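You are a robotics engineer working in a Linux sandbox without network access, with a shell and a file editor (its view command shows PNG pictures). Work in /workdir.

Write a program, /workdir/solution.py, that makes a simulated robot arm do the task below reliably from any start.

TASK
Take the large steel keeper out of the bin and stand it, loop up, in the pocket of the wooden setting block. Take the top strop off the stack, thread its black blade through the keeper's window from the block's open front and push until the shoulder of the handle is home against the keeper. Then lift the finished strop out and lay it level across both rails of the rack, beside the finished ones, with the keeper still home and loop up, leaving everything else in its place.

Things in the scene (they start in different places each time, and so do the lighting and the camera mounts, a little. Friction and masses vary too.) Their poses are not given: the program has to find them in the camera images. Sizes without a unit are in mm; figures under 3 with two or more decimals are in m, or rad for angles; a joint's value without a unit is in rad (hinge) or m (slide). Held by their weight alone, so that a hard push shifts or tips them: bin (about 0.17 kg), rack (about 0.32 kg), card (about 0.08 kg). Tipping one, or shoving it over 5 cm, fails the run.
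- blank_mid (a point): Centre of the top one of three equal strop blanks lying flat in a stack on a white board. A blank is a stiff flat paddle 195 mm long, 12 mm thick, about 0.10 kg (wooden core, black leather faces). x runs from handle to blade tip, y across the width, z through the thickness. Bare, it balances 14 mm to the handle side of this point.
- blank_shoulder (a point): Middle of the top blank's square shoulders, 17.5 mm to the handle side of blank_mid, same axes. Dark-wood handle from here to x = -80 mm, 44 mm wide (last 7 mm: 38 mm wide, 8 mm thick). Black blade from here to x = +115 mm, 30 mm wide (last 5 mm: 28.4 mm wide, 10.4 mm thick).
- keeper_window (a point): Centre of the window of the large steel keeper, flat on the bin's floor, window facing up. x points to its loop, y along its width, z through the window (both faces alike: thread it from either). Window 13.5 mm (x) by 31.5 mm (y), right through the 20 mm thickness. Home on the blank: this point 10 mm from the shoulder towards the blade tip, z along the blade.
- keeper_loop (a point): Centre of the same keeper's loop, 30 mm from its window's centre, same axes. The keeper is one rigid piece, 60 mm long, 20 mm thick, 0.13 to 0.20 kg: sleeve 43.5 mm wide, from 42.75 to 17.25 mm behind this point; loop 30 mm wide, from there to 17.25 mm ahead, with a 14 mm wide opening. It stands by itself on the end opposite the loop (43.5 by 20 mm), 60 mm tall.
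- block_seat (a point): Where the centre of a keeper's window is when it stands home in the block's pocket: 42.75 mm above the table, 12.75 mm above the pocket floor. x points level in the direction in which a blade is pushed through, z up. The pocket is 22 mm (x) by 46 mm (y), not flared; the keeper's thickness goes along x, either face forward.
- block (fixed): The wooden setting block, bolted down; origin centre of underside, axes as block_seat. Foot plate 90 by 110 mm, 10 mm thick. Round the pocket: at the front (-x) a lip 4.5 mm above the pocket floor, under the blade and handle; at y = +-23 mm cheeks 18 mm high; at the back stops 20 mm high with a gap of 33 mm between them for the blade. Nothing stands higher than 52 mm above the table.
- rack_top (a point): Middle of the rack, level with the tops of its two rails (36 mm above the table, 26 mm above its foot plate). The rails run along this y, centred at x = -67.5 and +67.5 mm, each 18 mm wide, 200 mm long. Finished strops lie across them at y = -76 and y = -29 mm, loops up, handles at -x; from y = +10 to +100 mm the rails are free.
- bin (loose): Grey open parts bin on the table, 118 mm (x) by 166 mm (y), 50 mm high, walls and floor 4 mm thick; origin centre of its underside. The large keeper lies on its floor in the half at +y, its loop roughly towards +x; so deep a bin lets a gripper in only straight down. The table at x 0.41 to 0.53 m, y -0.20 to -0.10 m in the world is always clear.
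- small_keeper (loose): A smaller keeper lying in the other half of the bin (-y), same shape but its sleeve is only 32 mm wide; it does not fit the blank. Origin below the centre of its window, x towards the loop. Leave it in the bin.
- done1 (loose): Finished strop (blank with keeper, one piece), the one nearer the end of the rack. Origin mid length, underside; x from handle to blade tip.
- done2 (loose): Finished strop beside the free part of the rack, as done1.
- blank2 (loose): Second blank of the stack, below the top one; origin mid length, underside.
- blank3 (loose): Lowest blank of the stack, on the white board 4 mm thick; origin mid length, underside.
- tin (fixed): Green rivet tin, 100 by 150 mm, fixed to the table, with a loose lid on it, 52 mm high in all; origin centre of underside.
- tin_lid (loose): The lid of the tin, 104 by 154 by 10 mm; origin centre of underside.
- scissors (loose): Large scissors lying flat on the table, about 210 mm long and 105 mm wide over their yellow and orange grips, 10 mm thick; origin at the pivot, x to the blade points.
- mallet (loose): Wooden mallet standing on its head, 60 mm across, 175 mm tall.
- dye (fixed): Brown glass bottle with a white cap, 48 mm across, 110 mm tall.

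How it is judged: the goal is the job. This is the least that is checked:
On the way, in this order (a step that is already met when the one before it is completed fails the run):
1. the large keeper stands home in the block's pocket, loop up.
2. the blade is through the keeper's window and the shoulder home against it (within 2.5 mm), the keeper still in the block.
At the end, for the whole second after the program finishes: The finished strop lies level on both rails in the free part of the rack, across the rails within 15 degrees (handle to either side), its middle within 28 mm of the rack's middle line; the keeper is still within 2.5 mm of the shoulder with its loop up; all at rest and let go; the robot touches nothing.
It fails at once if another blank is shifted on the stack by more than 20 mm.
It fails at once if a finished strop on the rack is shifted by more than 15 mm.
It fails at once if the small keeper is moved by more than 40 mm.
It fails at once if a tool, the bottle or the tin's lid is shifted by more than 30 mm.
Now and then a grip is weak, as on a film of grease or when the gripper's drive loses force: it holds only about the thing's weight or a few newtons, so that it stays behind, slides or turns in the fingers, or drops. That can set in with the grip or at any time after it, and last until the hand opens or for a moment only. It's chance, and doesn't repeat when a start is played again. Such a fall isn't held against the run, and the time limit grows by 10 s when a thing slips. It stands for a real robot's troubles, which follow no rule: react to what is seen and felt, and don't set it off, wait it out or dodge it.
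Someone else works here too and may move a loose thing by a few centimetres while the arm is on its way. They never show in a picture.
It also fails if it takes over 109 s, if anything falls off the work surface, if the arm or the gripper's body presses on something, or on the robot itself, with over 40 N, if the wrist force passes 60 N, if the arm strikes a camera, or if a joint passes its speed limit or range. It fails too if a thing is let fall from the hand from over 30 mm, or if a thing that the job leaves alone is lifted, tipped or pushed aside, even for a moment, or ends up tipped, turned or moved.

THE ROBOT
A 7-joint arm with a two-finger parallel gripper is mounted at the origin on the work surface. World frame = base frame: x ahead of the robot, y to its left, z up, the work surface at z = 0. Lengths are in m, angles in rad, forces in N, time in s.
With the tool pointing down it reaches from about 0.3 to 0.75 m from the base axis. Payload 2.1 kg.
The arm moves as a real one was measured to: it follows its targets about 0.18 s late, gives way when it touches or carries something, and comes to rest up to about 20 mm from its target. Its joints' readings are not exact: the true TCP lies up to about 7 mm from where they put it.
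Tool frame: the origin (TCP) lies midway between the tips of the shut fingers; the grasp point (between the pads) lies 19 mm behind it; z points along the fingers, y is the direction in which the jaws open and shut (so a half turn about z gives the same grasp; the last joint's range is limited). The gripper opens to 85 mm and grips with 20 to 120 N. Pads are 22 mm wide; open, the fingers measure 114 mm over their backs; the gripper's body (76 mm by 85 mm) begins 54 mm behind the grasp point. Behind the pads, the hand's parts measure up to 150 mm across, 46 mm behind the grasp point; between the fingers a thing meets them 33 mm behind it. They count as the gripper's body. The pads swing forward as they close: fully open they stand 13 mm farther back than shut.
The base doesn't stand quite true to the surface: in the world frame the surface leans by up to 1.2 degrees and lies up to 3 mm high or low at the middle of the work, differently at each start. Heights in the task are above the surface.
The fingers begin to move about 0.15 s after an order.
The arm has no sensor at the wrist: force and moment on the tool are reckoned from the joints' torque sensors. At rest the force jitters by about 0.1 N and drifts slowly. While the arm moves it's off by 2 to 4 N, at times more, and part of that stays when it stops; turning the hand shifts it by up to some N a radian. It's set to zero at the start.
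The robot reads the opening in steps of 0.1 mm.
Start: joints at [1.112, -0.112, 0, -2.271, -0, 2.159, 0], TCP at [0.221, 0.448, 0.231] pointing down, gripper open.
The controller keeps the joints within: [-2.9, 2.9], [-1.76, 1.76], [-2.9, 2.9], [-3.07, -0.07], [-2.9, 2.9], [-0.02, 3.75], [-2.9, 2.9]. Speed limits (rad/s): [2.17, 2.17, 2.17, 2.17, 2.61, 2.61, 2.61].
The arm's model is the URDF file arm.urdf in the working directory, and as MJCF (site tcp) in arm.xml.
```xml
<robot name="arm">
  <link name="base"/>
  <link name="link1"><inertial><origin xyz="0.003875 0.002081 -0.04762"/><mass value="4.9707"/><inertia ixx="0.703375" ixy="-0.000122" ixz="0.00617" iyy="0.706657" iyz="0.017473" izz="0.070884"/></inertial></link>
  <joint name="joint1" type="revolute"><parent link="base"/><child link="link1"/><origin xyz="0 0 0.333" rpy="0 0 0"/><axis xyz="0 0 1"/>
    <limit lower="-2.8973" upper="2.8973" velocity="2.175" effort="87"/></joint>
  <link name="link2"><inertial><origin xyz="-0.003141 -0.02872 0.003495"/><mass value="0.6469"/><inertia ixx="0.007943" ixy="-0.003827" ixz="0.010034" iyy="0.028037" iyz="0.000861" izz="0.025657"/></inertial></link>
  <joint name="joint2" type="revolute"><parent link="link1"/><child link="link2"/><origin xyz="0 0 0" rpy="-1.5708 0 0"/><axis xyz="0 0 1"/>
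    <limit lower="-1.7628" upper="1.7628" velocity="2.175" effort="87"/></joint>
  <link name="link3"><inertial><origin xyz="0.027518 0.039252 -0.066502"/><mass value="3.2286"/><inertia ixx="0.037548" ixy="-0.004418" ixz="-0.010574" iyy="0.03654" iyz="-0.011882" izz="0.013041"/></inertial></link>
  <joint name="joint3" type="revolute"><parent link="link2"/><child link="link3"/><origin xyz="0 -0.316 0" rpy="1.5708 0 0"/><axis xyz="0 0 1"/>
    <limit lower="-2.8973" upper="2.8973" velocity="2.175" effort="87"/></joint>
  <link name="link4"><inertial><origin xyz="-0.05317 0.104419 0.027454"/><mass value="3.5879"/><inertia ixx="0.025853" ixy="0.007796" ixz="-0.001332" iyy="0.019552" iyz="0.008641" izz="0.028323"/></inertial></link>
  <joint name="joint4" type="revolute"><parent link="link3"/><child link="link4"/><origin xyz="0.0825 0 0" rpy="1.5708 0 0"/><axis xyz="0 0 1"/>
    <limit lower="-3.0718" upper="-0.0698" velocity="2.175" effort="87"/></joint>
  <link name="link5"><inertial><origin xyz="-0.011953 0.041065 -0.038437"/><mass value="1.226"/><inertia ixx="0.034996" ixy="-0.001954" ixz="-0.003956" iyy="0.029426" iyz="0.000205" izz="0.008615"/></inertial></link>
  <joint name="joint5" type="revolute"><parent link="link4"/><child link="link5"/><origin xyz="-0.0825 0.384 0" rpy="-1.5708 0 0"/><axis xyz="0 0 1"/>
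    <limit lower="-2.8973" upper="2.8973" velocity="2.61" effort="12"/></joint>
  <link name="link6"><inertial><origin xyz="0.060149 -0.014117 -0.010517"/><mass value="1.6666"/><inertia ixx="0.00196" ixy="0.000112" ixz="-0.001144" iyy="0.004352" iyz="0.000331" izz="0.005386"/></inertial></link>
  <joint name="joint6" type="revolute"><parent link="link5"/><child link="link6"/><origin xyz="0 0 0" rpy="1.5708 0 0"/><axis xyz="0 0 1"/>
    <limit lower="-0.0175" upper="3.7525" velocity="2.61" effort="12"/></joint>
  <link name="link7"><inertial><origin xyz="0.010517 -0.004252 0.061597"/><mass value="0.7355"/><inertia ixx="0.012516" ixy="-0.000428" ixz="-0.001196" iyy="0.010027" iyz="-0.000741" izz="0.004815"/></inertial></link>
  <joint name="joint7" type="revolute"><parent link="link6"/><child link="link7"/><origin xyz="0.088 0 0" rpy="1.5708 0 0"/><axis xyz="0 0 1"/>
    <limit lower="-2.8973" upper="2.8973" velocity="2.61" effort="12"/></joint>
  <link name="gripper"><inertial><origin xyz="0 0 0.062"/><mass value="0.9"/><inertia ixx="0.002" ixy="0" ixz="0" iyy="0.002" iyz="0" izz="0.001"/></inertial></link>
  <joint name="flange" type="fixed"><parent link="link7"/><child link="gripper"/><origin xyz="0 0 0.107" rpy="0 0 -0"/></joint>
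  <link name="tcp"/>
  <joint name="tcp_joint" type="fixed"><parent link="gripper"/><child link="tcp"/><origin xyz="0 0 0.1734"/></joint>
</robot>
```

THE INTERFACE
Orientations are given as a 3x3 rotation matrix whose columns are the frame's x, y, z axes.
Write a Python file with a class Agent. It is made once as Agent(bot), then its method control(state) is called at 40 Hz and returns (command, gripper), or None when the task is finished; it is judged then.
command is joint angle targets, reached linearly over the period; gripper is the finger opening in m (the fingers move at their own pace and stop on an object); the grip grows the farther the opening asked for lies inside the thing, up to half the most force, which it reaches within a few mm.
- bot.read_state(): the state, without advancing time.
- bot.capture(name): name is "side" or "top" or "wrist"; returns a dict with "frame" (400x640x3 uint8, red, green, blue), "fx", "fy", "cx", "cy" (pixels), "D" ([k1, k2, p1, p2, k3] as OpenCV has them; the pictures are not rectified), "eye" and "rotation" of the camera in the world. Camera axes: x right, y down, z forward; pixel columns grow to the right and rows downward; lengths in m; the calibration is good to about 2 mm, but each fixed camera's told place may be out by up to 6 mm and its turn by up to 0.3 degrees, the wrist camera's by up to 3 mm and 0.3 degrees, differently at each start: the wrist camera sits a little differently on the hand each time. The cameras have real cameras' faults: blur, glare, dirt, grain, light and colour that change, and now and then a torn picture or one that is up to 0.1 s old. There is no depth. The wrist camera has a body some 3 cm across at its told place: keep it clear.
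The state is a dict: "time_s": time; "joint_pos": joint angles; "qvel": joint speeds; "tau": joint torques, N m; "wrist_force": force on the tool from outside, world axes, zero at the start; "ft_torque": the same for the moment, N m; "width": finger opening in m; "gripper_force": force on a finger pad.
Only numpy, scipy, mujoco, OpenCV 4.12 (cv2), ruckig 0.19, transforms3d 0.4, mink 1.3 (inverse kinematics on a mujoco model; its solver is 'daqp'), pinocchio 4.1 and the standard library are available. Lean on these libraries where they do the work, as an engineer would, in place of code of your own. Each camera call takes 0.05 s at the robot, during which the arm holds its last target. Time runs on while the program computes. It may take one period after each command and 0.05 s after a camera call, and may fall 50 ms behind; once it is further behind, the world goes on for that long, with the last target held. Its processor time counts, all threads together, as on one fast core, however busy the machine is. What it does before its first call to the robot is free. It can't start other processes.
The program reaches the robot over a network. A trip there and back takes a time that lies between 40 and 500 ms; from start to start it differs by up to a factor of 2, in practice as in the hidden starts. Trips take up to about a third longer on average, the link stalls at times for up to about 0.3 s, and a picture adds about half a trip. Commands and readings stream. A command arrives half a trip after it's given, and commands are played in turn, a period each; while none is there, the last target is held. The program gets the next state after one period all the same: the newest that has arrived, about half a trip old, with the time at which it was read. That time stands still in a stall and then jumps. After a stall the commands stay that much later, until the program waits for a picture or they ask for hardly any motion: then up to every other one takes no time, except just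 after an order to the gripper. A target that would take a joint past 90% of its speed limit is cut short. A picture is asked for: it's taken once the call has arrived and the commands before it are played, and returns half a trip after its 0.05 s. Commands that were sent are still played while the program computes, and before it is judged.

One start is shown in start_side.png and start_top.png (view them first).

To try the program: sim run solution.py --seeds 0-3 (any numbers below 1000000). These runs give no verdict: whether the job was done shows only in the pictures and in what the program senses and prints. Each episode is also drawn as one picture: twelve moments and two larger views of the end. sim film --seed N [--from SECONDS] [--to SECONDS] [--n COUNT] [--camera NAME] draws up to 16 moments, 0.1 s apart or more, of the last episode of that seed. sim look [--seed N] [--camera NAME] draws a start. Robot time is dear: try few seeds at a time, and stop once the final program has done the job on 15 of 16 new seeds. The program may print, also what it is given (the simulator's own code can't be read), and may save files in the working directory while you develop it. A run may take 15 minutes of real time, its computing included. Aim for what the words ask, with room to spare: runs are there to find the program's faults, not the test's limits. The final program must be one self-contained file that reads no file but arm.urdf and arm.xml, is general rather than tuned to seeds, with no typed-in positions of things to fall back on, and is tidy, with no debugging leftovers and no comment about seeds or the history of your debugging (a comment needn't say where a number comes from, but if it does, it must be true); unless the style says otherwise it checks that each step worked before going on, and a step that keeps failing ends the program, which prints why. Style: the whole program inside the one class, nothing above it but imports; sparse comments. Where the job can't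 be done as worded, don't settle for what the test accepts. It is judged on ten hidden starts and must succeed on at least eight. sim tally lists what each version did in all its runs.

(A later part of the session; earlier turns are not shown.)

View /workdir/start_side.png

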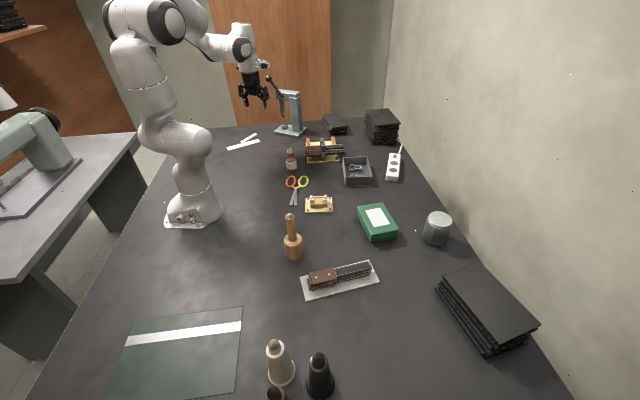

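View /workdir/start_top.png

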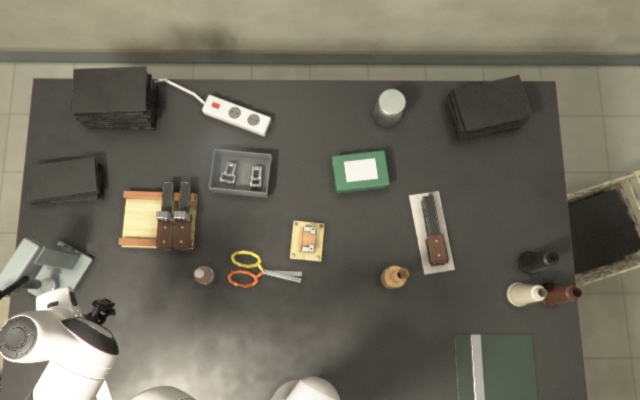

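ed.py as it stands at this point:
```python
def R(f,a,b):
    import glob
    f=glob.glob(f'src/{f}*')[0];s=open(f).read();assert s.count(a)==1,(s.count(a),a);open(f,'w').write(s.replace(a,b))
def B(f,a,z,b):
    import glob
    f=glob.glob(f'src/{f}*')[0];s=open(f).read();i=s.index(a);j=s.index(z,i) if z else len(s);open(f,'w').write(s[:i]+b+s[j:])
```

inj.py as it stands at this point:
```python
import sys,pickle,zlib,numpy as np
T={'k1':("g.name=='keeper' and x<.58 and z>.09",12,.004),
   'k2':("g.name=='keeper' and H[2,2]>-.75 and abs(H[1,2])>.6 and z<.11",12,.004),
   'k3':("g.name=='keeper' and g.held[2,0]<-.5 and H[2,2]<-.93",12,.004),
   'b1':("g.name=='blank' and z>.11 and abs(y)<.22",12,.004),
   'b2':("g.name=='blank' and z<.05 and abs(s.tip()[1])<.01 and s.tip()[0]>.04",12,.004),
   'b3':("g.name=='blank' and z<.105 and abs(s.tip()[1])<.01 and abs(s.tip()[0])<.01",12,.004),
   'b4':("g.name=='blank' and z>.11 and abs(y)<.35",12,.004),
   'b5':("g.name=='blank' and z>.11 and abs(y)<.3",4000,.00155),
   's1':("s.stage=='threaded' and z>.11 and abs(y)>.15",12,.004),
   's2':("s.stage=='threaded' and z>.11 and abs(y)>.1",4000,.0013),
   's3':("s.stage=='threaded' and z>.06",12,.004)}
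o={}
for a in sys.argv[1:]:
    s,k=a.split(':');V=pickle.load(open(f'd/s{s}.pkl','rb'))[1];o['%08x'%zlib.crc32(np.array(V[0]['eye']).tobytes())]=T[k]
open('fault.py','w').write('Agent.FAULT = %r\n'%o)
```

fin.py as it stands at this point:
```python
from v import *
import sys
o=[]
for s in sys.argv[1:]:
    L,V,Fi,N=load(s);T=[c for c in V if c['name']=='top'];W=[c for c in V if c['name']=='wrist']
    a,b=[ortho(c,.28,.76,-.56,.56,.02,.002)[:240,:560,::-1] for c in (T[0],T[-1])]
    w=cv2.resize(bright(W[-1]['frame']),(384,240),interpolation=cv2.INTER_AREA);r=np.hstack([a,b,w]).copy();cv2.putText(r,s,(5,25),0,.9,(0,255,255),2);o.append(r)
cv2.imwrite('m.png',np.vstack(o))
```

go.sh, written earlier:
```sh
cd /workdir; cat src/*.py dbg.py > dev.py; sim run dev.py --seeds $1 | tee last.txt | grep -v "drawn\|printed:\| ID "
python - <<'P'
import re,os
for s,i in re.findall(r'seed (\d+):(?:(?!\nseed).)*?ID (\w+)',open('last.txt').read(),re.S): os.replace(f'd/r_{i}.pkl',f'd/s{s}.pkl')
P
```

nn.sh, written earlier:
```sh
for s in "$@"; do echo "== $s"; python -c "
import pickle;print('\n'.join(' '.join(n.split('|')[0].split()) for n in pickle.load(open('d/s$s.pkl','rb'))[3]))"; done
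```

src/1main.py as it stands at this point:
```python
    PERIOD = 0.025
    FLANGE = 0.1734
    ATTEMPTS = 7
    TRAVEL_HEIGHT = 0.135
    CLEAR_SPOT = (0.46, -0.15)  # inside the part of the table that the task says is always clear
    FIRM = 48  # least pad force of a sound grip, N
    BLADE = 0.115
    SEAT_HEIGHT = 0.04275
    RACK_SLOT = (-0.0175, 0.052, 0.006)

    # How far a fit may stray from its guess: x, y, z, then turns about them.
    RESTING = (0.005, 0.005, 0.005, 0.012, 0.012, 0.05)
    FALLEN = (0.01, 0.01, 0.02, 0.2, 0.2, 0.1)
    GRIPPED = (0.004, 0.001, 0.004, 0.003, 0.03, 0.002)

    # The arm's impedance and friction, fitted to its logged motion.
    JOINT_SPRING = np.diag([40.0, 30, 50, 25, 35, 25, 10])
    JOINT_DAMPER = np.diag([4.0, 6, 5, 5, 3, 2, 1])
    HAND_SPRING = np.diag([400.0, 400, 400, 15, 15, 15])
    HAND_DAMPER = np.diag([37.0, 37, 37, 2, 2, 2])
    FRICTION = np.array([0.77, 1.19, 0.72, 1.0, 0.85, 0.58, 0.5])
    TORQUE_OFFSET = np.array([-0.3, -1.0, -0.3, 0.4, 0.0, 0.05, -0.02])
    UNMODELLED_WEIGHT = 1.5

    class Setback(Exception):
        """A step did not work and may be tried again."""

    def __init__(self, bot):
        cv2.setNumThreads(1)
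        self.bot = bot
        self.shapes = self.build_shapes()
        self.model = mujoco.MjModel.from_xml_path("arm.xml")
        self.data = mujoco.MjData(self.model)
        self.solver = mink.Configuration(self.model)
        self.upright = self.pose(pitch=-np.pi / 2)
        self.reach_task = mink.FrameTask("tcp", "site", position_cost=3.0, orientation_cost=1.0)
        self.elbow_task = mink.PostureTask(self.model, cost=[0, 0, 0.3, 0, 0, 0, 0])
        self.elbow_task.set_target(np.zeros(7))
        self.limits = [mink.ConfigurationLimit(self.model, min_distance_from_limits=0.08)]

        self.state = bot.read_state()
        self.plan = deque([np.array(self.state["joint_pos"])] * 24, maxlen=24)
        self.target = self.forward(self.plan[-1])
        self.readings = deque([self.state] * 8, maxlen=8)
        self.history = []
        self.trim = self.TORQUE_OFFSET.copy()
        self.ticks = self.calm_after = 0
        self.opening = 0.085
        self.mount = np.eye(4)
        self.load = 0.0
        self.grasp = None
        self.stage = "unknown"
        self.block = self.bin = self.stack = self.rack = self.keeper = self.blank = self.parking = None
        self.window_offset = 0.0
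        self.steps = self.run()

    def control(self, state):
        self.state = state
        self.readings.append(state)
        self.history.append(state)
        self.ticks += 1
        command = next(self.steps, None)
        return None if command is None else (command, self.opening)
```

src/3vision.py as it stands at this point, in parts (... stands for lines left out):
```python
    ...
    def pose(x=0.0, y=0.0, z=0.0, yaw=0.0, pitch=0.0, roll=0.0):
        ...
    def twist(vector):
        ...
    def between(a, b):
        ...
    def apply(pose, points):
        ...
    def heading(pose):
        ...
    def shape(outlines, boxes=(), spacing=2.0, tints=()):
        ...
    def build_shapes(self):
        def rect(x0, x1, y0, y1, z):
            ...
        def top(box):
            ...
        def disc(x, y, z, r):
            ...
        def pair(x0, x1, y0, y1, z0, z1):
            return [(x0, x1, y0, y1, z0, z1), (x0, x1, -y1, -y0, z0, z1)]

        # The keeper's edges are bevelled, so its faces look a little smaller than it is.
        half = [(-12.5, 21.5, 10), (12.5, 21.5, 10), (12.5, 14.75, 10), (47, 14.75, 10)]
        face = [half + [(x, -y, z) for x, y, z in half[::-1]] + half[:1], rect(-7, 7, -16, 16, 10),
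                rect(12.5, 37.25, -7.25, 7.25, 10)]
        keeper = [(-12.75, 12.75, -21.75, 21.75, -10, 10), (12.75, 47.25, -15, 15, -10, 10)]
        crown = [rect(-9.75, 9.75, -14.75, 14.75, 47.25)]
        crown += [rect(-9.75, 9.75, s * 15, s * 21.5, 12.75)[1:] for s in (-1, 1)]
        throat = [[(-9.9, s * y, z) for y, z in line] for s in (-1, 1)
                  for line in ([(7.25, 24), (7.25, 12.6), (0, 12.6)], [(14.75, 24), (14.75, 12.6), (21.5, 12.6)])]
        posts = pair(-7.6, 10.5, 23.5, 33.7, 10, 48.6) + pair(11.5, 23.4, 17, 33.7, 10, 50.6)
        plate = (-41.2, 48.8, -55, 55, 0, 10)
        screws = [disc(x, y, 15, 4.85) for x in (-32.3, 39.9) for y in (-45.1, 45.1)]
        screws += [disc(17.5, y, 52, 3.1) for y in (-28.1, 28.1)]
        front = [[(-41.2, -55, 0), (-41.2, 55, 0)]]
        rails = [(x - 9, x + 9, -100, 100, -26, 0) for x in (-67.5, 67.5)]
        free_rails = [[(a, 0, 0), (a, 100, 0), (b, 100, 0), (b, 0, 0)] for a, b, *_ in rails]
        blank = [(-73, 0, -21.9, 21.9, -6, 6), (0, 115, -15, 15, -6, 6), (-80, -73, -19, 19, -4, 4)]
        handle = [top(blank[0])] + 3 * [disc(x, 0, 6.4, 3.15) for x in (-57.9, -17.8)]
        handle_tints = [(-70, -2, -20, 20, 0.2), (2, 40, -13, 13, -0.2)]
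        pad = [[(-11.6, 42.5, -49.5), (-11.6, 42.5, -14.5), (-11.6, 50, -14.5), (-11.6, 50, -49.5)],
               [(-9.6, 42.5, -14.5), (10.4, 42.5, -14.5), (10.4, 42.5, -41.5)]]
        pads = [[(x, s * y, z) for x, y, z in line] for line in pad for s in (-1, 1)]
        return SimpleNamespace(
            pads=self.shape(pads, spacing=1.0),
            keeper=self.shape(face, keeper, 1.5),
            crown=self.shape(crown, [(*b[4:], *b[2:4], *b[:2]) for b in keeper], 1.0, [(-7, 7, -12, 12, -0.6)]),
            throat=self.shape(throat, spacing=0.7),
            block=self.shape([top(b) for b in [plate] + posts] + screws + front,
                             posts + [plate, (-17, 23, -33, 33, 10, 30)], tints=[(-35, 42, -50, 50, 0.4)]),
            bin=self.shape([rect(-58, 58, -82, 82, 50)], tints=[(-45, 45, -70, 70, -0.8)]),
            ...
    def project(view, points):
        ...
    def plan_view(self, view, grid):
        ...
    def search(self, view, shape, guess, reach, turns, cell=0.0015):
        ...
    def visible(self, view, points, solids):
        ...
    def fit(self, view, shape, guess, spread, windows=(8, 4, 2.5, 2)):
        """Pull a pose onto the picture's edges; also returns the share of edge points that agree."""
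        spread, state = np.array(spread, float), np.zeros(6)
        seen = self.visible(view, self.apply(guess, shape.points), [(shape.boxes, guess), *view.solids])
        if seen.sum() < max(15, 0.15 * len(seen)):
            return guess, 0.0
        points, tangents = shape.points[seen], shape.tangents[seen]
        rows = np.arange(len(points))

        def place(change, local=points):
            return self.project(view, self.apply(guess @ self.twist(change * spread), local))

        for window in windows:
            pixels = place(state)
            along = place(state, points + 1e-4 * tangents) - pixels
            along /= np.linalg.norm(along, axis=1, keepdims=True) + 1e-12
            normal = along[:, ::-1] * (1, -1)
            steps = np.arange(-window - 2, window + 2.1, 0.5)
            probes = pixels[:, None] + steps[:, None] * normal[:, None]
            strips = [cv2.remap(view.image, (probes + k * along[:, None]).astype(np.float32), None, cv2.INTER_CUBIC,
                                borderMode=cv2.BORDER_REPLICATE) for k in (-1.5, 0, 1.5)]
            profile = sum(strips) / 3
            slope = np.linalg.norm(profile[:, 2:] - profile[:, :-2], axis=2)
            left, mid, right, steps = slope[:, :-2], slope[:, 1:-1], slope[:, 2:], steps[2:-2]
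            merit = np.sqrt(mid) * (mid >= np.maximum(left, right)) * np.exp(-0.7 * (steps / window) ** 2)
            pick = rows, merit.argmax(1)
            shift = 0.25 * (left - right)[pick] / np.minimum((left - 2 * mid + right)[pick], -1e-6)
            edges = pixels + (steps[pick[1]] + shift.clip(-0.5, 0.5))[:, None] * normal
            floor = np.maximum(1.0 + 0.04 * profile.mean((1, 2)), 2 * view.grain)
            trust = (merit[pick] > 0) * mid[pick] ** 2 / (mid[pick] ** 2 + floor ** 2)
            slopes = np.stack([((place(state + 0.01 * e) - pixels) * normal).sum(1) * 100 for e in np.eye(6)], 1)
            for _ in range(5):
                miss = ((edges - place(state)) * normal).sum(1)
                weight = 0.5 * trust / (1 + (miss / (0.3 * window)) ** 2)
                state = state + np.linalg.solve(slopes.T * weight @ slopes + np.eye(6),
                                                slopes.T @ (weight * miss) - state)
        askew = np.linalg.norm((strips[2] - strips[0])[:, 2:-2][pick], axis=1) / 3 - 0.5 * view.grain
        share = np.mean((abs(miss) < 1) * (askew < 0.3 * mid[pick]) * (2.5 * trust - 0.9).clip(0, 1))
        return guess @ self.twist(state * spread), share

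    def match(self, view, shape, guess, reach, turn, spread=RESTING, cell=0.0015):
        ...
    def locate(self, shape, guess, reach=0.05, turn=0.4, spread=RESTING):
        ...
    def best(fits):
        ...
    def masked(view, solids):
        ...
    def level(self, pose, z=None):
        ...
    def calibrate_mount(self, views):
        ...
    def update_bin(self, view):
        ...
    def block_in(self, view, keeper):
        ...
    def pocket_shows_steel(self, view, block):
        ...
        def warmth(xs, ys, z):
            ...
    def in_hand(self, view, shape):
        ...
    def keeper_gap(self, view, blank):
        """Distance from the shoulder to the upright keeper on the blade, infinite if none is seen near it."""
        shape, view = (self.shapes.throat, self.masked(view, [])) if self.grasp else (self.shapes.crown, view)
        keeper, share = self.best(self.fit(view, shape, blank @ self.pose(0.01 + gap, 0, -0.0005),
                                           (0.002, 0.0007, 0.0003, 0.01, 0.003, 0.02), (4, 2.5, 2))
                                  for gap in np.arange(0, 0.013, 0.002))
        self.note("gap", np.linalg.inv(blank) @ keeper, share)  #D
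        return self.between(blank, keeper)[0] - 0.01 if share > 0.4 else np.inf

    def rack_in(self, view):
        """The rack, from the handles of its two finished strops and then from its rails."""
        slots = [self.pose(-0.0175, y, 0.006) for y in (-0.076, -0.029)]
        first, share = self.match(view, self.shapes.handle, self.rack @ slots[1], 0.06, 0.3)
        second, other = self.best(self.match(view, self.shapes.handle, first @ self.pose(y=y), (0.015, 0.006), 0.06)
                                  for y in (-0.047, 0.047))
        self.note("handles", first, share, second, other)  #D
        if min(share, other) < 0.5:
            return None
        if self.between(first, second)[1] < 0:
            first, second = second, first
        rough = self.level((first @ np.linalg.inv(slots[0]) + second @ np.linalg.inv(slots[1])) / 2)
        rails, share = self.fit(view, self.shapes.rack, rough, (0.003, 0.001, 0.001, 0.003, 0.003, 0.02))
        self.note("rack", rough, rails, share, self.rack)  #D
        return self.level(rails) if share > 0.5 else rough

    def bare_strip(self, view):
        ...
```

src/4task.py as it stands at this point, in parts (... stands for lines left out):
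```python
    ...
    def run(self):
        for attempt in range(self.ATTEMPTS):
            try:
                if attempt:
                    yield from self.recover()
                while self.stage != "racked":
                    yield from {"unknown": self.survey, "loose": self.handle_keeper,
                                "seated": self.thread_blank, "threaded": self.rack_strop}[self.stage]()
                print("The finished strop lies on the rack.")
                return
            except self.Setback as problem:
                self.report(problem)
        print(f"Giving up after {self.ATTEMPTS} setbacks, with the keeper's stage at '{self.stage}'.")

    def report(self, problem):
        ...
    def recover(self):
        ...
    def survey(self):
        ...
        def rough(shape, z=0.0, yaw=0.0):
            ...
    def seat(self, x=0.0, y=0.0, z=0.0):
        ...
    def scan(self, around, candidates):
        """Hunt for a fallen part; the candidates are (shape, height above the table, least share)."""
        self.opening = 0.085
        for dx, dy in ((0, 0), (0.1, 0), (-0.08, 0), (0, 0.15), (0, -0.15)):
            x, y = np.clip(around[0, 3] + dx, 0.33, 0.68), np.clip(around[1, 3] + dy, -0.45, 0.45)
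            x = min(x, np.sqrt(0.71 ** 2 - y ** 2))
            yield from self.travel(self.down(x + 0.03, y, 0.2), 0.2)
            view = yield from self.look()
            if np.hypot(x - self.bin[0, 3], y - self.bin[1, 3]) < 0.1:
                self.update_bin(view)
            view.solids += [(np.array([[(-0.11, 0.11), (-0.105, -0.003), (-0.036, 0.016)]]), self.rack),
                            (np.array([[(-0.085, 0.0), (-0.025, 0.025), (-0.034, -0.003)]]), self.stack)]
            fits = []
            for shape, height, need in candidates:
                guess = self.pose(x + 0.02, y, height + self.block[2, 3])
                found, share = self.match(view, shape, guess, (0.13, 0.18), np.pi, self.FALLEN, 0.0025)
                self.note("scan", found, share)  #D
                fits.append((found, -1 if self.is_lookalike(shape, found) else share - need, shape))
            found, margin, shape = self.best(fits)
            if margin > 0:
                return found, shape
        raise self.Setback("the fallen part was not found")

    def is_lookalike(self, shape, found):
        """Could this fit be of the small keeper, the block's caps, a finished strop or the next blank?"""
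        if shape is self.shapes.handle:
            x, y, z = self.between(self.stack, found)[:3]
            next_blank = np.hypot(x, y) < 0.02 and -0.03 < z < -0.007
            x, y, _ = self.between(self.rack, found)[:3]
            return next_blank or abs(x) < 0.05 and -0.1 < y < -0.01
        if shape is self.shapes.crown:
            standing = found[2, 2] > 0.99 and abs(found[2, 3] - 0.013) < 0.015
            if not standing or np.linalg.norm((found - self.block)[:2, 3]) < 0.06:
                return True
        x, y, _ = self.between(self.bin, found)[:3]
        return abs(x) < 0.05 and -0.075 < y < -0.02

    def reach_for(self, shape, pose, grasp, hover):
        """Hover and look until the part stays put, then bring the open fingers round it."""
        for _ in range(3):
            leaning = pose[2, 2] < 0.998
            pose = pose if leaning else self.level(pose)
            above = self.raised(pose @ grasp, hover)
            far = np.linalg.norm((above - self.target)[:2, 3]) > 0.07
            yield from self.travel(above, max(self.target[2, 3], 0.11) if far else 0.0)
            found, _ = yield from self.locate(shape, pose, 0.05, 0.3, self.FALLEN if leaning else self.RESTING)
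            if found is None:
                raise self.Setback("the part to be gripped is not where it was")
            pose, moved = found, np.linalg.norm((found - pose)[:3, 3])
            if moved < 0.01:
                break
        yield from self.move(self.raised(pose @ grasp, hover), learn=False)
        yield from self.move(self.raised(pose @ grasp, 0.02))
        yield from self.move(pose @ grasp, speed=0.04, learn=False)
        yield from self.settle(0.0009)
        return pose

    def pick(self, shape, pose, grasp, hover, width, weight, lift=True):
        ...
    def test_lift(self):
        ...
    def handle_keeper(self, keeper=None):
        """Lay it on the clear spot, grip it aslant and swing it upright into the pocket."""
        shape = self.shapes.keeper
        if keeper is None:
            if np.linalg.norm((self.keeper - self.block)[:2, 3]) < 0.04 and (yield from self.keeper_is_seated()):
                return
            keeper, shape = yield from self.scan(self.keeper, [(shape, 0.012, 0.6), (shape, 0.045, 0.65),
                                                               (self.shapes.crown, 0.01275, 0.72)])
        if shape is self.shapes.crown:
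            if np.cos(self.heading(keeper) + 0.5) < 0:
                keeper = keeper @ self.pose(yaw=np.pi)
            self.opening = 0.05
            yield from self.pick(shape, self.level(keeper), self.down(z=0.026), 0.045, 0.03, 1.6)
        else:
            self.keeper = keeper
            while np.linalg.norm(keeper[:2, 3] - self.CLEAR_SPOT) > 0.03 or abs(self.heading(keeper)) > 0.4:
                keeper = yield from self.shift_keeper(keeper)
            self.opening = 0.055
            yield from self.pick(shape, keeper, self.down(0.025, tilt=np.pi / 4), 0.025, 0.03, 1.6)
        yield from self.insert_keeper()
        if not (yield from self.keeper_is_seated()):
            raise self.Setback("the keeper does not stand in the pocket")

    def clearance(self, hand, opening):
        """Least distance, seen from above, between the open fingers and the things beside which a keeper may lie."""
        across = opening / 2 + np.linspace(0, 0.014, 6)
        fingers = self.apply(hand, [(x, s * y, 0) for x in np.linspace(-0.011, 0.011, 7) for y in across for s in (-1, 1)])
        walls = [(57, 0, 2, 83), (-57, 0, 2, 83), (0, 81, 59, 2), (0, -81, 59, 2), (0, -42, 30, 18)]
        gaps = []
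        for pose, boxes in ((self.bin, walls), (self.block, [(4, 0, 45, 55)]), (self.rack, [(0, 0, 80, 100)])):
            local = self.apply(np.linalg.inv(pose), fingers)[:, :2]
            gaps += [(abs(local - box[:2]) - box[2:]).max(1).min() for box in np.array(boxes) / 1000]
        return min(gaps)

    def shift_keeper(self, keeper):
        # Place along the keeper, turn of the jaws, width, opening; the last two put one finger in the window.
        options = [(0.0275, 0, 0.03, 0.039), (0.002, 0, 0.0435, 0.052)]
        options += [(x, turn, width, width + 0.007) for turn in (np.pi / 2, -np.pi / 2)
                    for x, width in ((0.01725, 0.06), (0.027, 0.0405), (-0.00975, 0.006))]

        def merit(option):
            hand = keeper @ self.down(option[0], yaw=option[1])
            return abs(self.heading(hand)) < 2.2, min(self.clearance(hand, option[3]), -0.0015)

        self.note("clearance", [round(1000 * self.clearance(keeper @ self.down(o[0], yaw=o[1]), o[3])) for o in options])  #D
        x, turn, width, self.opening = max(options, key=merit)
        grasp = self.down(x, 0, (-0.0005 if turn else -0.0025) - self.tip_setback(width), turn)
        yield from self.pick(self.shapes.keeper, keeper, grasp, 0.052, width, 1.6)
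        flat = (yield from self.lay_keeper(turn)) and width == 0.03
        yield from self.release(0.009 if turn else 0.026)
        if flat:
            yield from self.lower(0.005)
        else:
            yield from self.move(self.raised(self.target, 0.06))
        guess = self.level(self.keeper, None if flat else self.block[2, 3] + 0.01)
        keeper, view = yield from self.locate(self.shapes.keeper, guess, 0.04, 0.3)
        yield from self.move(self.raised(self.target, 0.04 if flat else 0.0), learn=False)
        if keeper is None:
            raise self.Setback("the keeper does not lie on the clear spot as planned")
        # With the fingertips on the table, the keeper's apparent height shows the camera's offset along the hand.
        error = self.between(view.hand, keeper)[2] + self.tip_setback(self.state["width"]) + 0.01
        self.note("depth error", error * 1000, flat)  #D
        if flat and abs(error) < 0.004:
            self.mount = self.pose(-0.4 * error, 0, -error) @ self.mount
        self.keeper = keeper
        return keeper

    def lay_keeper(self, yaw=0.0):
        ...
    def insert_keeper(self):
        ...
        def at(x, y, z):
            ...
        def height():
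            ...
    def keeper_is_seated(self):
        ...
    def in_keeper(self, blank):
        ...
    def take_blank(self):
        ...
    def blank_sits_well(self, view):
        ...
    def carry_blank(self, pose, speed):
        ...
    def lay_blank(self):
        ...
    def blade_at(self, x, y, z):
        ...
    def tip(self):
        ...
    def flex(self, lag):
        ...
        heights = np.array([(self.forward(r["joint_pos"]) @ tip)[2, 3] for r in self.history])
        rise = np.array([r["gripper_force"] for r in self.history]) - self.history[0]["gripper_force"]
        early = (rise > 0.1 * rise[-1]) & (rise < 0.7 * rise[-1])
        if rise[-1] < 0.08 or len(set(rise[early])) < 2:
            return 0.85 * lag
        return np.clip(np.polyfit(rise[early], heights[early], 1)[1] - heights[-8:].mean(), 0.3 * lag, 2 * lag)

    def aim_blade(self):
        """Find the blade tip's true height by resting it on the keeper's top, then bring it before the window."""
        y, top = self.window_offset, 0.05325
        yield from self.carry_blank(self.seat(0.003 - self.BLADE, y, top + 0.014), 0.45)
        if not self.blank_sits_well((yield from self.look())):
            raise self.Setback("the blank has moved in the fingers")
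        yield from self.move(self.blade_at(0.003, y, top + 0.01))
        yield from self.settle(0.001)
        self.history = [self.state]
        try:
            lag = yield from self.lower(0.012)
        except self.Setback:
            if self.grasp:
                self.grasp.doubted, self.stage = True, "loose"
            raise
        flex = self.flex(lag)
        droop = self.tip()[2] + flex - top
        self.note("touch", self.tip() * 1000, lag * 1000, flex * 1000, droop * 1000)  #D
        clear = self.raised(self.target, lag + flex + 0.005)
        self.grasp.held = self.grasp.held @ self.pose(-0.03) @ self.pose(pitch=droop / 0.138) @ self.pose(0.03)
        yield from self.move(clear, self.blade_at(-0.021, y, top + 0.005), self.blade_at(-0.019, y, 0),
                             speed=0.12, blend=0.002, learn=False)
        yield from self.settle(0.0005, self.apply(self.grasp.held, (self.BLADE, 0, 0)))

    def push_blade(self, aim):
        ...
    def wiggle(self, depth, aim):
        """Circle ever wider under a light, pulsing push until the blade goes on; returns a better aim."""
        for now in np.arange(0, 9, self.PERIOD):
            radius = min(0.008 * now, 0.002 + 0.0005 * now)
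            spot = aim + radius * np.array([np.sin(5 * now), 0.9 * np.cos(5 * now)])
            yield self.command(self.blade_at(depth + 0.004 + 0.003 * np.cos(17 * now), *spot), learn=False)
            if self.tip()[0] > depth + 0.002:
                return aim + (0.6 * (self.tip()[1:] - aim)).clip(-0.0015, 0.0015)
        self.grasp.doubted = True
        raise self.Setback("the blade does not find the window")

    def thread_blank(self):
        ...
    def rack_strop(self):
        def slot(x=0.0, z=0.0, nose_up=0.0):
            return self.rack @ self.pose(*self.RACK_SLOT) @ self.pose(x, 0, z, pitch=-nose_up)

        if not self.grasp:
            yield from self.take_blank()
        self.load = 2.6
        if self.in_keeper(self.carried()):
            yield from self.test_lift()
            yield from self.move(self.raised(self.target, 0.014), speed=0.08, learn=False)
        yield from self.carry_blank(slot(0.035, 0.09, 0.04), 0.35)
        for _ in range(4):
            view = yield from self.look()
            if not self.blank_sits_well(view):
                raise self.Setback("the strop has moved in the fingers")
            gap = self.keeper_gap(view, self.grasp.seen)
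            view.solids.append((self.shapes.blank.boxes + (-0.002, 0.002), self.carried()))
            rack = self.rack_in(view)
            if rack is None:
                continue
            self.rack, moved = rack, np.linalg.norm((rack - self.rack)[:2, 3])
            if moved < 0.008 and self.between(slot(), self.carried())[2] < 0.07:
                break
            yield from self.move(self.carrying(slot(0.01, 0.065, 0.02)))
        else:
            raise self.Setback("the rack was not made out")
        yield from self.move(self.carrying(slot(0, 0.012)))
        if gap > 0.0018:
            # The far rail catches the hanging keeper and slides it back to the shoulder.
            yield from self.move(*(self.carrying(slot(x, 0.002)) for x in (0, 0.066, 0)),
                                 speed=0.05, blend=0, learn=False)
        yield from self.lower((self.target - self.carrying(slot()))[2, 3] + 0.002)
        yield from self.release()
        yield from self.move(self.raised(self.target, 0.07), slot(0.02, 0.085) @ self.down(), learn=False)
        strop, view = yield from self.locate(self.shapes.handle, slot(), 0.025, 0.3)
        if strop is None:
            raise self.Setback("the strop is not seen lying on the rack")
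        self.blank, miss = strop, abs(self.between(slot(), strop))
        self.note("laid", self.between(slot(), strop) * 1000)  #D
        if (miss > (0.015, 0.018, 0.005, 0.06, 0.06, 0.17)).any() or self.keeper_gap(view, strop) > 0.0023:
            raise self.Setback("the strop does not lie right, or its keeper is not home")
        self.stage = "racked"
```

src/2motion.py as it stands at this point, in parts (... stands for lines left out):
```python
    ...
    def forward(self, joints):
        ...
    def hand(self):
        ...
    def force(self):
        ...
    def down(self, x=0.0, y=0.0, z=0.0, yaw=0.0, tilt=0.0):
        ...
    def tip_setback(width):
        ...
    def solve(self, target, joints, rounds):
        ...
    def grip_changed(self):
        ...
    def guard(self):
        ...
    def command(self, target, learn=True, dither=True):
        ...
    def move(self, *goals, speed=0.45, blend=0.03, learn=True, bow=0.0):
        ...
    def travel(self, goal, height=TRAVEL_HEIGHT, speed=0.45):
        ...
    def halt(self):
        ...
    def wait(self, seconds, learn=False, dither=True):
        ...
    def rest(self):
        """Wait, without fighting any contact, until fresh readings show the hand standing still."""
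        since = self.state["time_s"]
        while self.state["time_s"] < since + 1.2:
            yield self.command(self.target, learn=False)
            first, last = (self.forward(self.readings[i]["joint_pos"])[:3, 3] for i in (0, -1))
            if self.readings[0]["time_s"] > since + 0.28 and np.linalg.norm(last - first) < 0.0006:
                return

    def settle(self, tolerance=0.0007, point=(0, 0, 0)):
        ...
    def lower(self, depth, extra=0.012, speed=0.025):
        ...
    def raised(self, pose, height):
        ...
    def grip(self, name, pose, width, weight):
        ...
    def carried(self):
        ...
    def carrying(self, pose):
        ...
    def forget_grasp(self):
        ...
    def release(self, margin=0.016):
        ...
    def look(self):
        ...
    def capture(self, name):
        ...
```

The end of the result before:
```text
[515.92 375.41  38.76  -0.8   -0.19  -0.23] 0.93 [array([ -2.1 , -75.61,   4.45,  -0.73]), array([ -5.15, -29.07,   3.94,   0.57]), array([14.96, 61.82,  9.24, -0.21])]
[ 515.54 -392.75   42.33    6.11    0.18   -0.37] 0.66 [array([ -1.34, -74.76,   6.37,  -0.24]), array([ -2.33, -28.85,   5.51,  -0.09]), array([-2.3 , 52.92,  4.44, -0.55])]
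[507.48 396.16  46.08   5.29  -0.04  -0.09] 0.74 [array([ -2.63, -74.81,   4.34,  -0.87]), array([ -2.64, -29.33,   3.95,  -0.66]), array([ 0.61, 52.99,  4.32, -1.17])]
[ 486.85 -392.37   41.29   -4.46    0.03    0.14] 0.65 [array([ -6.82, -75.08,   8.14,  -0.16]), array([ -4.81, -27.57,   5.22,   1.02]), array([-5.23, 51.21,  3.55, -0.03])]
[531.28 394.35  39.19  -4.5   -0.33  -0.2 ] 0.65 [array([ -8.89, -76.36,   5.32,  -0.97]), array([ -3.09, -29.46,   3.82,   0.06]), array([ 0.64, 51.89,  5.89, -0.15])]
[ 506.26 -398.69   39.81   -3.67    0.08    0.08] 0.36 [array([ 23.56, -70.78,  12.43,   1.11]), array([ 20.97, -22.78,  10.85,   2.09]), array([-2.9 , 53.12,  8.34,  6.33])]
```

```bash
cd /workdir; python - <<'E'
from ed import *
R(1,"RACK_SLOT = (-0.0175, 0.052, 0.006)","RACK_SLOT = (-0.012, 0.052, 0.006)  # where the shoulder goes, in the rack's frame")
R(3,"slots = [self.pose(-0.0175, y","slots = [self.pose(-0.004, y")
R(3,"(0.003, 0.001, 0.001, 0.003, 0.003, 0.02))","(0.004, 0.001, 0.001, 0.003, 0.003, 0.005), (12, 6, 3, 2))")
R(3,"return self.level(rails) if share > 0.5 else rough","return self.level(rails) if share > 0.4 else rough")
R(3,"max(15, 0.15 * len(seen))","max(15, 0.1 * len(seen))")
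R(3,"for gap in np.arange(0, 0.013, 0.002))","for gap in np.arange(0, 0.013 if self.grasp else 0.055, 0.002))")
R(3,"0.01 if share > 0.4 else","0.01 if share > (0.25 if self.grasp else 0.5) else")
B(4,"            try:\n                if attempt","                while self",'''            try:
                if attempt:
                    yield from self.recover()
''')
R(4,"            if margin > 0:\n",'''            if margin > 0 and shape is self.shapes.handle:
                # The handle looks much the same either way round; the blade decides.
                ways = found, found @ self.pose(-0.0757, yaw=np.pi)
                found, _ = self.best(self.fit(view, self.shapes.blank, way @ self.pose(pitch=a), self.FALLEN)
                                     for way in ways for a in (-0.08, 0, 0.08))
            if margin > 0:
''')
B(4,"        if shape is self.shapes.crown:\n            standing","    def reach_for",'''        x, y, _ = self.between(self.bin, found)[:3]
        if shape is self.shapes.crown:
            at_bin = abs(x) < 0.075 and abs(y) < 0.1 and not (abs(x) < 0.035 and -0.01 < y < 0.06)
            near = min(np.linalg.norm((found - other)[:2, 3]) - size
                       for other, size in ((self.block, 0.06), (self.rack, 0.13), (self.stack, 0.13)))
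            return at_bin or near < 0 or found[2, 2] < 0.99 or abs(found[2, 3] - 0.013) > 0.015
        return abs(x) < 0.05 and -0.075 < y < -0.02

''')
R(4,"0.01275, 0.72)","0.01275, 0.75)")
R(4,"(shape, 0.012, 0.6), (shape, 0.045, 0.65)","(shape, 0.012, 0.65), (shape, 0.045, 0.68)")
B(4,"    def clearance(","    def shift_keeper",'''    def clearance(self, hand, opening):
        """Least distance between the open fingertips and the things beside which a keeper may lie."""
        across = np.outer((-1, 1), opening / 2 + np.linspace(0, 0.014, 6)).ravel()
        tips = self.apply(hand, [(x, y, 0) for x in np.linspace(-0.011, 0.011, 7) for y in across])
        gaps = []
        for pose, shape in ((self.bin, self.shapes.bin), (self.block, self.shapes.block)):
            local = self.apply(np.linalg.inv(pose), tips)[:, None]
            gaps.append(np.maximum(shape.boxes[..., 0] - local, local - shape.boxes[..., 1]).max(2).min())
        return min(gaps)

''')
R(3,"bin=self.shape([rect(-58, 58, -82, 82, 50)], tints","bin=self.shape([rect(-58, 58, -82, 82, 50)], walls + [small_keeper], tints")
R(3,"        front = ","""        walls = pair(-59, 59, 79, 83, 0, 50) + [(x, x + 4, -83, 83, 0, 50) for x in (-59, 55)]
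        small_keeper = (-30, 30, -60, -24, 0, 24)
        front = """)
R(4,"options = [(0.0275, 0, 0.03, 0.039), (0.002","options = [(0.0275, 0, 0.03, 0.039), (0.002")
B(4,"    def flex(","    def aim_blade",'''    def lift_off_height(self, lag):
        """The tip's height as it left the keeper: the pad force falls in step with the blank's flex until then."""
        tip = self.grasp.held @ self.pose(self.BLADE)
        heights = np.array([self.between(self.seat(), self.forward(r["joint_pos"]) @ tip)[2] for r in self.history])
        extra = np.array([r["gripper_force"] for r in self.history]) - self.state["gripper_force"]
        late = (extra > 0.1 * extra[0]) & (extra < 0.7 * extra[0])
        if extra[0] < 0.08 or len(set(extra[late])) < 2:
            return heights[0] + 0.85 * lag
        return np.clip(np.polyfit(extra[late], heights[late], 1)[1], heights[0] + 0.3 * lag, heights[0] + 2 * lag)

''')
R(4,"        self.history = [self.state]\n","")
B(4,"        flex = self.flex","        self.grasp.held = self.grasp.held @ self.pose(-0.03)",'''        self.history, clear = [self.state], self.raised(self.target, lag + 0.009)
        self.note("touch", self.tip() * 1000, lag * 1000)  #D
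        yield from self.move(clear, speed=0.03, learn=False)
        yield from self.wait(0.4)
        if self.grasp.shaken:
            raise self.Setback("the grip weakened while the blade was aimed")
        droop = self.lift_off_height(lag) - top
        self.note("touch droop", droop * 1000)  #D
''')
R(4,"depth + 0.004 + 0.003 * np.cos","depth + 0.005 + 0.003 * np.cos")
R(4,"if self.tip()[0] > depth + 0.002:","if self.tip()[0] > depth + 0.0032:")
R(4,"(0.6 * (self.tip()[1:] - aim)).clip(-0.0015, 0.0015)","(0.7 * (self.tip()[1:] - aim)).clip(-0.0025, 0.0025)")
R(4,"slot(0.035, 0.09, 0.04)","slot(0.04, 0.088, 0.04)")
R(4,"slot(0.01, 0.065, 0.02)","slot(0.02, 0.065, 0.02)")
B(4,"        if gap > 0.0018:","        yield from self.lower((self.target - self.carrying",'''        if 0.002 < gap < np.inf or self.keeper_slid:
            # The far rail catches the hanging keeper and slides it back to the shoulder.
            yield from self.move(*(self.carrying(slot(x, 0.002)) for x in (0, 0.055, 0)),
                                 speed=0.05, blend=0, learn=False)
''')
R(1,"        self.window_offset = 0.0","        self.window_offset = 0.0\n        self.keeper_slid = False")
B(4,"        if (miss > ","        self.stage = \"racked\"",'''        gap = self.keeper_gap(view, strop)
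        if gap > 0.002:
            gap = min(gap, self.keeper_gap((yield from self.look()), strop))
        if gap == np.inf:
            self.stage = "loose"
            raise self.Setback("the keeper is no longer on the blade")
        self.keeper_slid = gap > 0.002
        if self.keeper_slid or (miss > (0.015, 0.018, 0.007, 0.06, 0.06, 0.17)).any():
            raise self.Setback("the strop does not lie right, or its keeper is not home")
''')
E
python inj.py 12:k3 13:k2 14:b4 15:b2;sh go.sh 12-15; sh nn.sh 12 13 14 15 | grep "==\|touch\|stopped\|freed\|SETB\|in block\|laid\|scan\|False\|INJ\| rack\|clearance"; python fin.py 12 13 14 15
```

View /workdir/m.png

```text
seed 12: ran (85.16 s, 9.93 s of it while the program computed)
  peaks (forces smoothed over 0.04 s; joint_speed as a share of its limit): {'wrist_N': 15.5, 'joint_speed': 0.76}
    At 23.2 s: the grip weakened as the part was lifted.
    At 29.8 s: the keeper slipped out of the fingers.
    At 43.1 s: the fallen part was not found.
    At 49.6 s: the part to be gripped is not where it was.
    At 56.8 s: the part to be gripped is not where it was.
    At 69.2 s: the fallen part was not found.
    At 75.9 s: the part to be gripped is not where it was.
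    At 83.1 s: the part to be gripped is not where it was.
    Giving up after 7 setbacks, with the keeper's stage at 'loose'.
seed 13: ran (107.42 s, 3.78 s of it while the program computed)
  peaks (forces smoothed over 0.04 s; joint_speed as a share of its limit): {'wrist_N': 16.01, 'joint_speed': 0.75}
    At 28.3 s: the keeper slipped out of the fingers.
    At 43.5 s: the grip weakened as the part was lifted.
    The finished strop lies on the rack.
seed 14: ran (79.08 s, 2.86 s of it while the program computed)
  peaks (forces smoothed over 0.04 s; joint_speed as a share of its limit): {'wrist_N': 15.92, 'joint_speed': 0.81}
    At 40.9 s: the grip on the blank gave way.
    At 41.3 s: the blank slipped out of the fingers.
    The finished strop lies on the rack.
seed 15: ran (81.12 s, 3.26 s of it while the program computed)
  peaks (forces smoothed over 0.04 s; joint_speed as a share of its limit): {'wrist_N': 14.25, 'joint_speed': 0.73}
    At 50.3 s: the blank slipped out of the fingers.
    The finished strop lies on the rack.
4 run
== 12
5.0 clearance [4, 0, 6, 7, 6, 6, 7, 6]
23.2 SETBACK the grip weakened as the part was lifted
29.1 INJECT
29.8 SETBACK the keeper slipped out of the fingers
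34.3 scan [435.76 13.51 17.75 -1.61 -21.33 -6.96] 0.32
34.3 scan [438.73 17.57 49.02 -5.26 -5.73 11.31] 0.37
34.3 scan [ 524.71 -106.03 11.77 -146.19 6.05 -5.37] 0.74
36.3 scan [620.55 112.39 23.5 -3.12 1.87 -0.8 ] 0.83
36.3 scan [619.9 111.18 25.61 -2.87 2.49 -1.4 ] 0.84
36.3 scan [609.64 76.63 38.08 173.93 1.66 10.12] 0.78
38.5 scan [434.81 40.77 21.92 -92.27 -3.55 -4.32] 0.41
38.5 scan [423.23 -0.81 69.21 -7.92 9.13 -6.39] 0.42
38.5 scan [ 347.93 141.85 20.29 -177.79 -0.79 -8.04] 0.21
40.6 scan [423.31 33.49 -0.07 7.11 -16.07 -6.91] 0.31
40.6 scan [450.92 277.51 49.8 -0.92 2.11 0.47] 0.43
40.6 scan [561.28 106.78 30.66 178.2 4.63 -7.32] 0.53
43.1 scan [ 502.99 -15.49 -13.37 -173.82 -13.64 -8.31] 0.34
43.1 scan [ 493.43 -41.6 36.45 -172.77 -18.49 -6.49] 0.31
43.1 scan [ 521.2 -115.67 -2.67 -146.94 -1.23 -6.13] 0.75
43.1 SETBACK the fallen part was not found
46.1 scan [514.67 -97.87 4.54 -57.75 0.84 -5.96] 0.45
46.1 scan [440.38 24.93 29.13 -9.54 -17.66 28.35] 0.41
46.1 scan [ 525.12 -106.33 10.18 -146.18 5.98 -5.23] 0.8
49.6 SETBACK the part to be gripped is not where it was
53.3 scan [440.75 11.19 25.57 -1.1 -24.01 0.41] 0.26
53.3 scan [444.77 16.37 60.68 -21.17 -39.88 32.71] 0.34
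53.3 scan [ 525.17 -106.23 10.68 -145.91 6.2 -5.18] 0.81
56.8 SETBACK the part to be gripped is not where it was
60.4 scan [437.61 7.34 38.17 1.47 -27.14 -9.92] 0.28
60.4 scan [439.72 22.01 52.58 -9.37 -9.56 47.98] 0.4
60.4 scan [ 525.28 -106.2 10.88 -145.66 6.38 -5.03] 0.78
62.5 scan [619.96 111.38 25.4 -2.87 2.52 -0.97] 0.83
62.5 scan [619.56 110.66 26.75 -2.82 2.83 -1.25] 0.83
62.5 scan [608.06 76.55 38.56 173.72 -0.22 9.97] 0.78
64.6 scan [436.08 41.26 20.02 -93.58 -3.47 -3.86] 0.44
64.6 scan [430.15 5.78 51.85 0.5 9.18 12.54] 0.43
64.6 scan [ 351.52 97.55 57.43 -175.67 2.02 -4.04] 0.2
66.8 scan [611.92 90.8 3.83 83.06 6.3 -7.09] 0.45
66.8 scan [450.77 276.69 51.04 -0.8 2.44 0.74] 0.44
66.8 scan [562.49 107.61 28.92 179.03 5.38 -8.61] 0.49
69.2 scan [506.32 -24.75 -11.66 177.27 0.87 4.04] 0.49
69.2 scan [ 491.88 -48.84 48.53 -174.76 -15.12 -1.25] 0.33
69.2 scan [ 528. -110.73 -7.01 -147.47 6.85 -6.17] 0.74
69.2 SETBACK the fallen part was not found
72.4 scan [440.31 12.76 13.45 0.72 -19.56 -13.41] 0.32
72.4 scan [439.07 19.22 49.01 -4.57 -9.77 27.73] 0.34
72.4 scan [ 525.18 -106.19 10.98 -146.05 6.32 -5.06] 0.79
75.9 SETBACK the part to be gripped is not where it was
79.7 scan [438.03 5.19 46.82 2.14 -21.84 -14.48] 0.3
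79.7 scan [440.89 27.11 27.39 -14.2 -17.83 40.55] 0.33
79.7 scan [ 525.16 -106.23 11.18 -145.92 6.21 -4.95] 0.79
83.1 SETBACK the part to be gripped is not where it was
== 13
5.2 clearance [7, -2, 6, 6, 7, 6, 6, 7]
27.5 INJECT
28.3 SETBACK the keeper slipped out of the fingers
35.5 scan [487.64 11.26 51.35 -93.63 -27.71 0.04] 0.93
35.5 scan [495.68 15.97 90.22 -85.19 5.13 75.77] 0.23
35.5 scan [567.86 48.72 65.8 -87.84 4.64 3.48] 0.42
35.5 clearance [6, -2, 8, 10, 4, 8, 10, 4]
43.5 SETBACK the grip weakened as the part was lifted
68.4 in block [-5.03 -0.23 11.05]
70.1 in block [0.53 0.82 1.93]
86.8 touch [ 2.81 0.89 52.62] 5.46
87.8 touch droop 3.61
93.3 stopped [104.74 0.28 0.14]
98.7 rack [529.71 398.66 40.44 -6.71 0. 0. ] [532.28 398.29 40.64 -6.47 -0. 0. ] 0.89 [534. 405. 36. -6.88 0. 0. ]
100.1 rack [529.55 399.46 41.68 -6.71 0. 0. ] [530.87 398.42 41.74 -6.48 0. -0.01] 0.89 [532.28 398.29 40.64 -6.47 0. 0. ]
105.0 laid [ 2.45 0.58 -3.31 -0.04 1.62 4.68]
== 14
4.9 clearance [7, 1, 5, 9, 5, 5, 9, 5]
28.2 in block [-4.9 -0.28 11.02]
29.9 in block [-1.39 1.09 2.4 ]
40.6 INJECT
40.9 SETBACK the grip on the blank gave way
41.3 SETBACK the blank slipped out of the fingers
45.1 scan [527.39 197.48 3.94 -81.74 -1.29 -0. ] 0.99
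45.1 scan [513.91 268.03 15.71 98.33 0.65 8.4 ] 0.84
55.0 touch [ 2.6 0.11 49.8 ] 2.64
56.0 touch droop -0.17
58.5 stopped [-10.18 0.63 -0.25]
60.7 freed [ 0.65 -0.92] [-6.75 1.08 -1.32]
61.7 stopped [-4.75 0.14 -1.47]
62.8 freed [ 0.81 -1.26] [-1.4 0.88 -1.4 ]
66.2 stopped [105.03 1.04 0.98]
71.7 rack [ 513.97 -396.99 44.33 2.9 0. 0. ] [ 512.98 -398.29 43.51 3.41 -0.03 -0.03] 0.79 [ 507. -381. 36. 0. 0. 0.]
72.9 rack [ 513.64 -396.44 44.48 2.91 0. 0. ] [ 512.54 -398.8 43.48 3.25 -0.03 -0.04] 0.72 [ 512.98 -398.29 43.51 3.41 0. 0. ]
77.0 laid [-0.25 -1.11 -1.2 1.5 -0.02 -2.47]
== 15
5.0 clearance [3, -2, 7, 8, 7, 7, 8, 7]
28.7 in block [-4.85 -0.32 11.46]
30.4 in block [0.67 0.68 1.92]
44.7 touch [ 3.06 -0.12 50.97] 3.78
45.7 touch droop 1.09
49.5 INJECT
50.3 SETBACK the blank slipped out of the fingers
57.1 scan [498.46 135.64 11.67 83.18 11.13 -0.51] 0.73
57.1 scan [496.18 136.63 22.58 84.44 5.39 5.1 ] 0.67
67.2 stopped [104.83 0.16 0.17]
73.0 rack [ 509.5 -404.77 32.28 -2.25 0. 0. ] [ 508.79 -405.31 32.05 -2.4 -0.01 -0.01] 0.91 [ 492. -375. 36. 0. 0. 0.]
74.2 rack [ 508.92 -404.6 31.56 -2.14 0. 0. ] [ 508.16 -404.7 31.66 -2.06 0. -0. ] 0.7 [ 508.79 -405.31 32.05 -2.4 0. 0. ]
78.9 laid [-0.05 -1.86 -0.11 1.88 -4.28 -3.9 ]
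```

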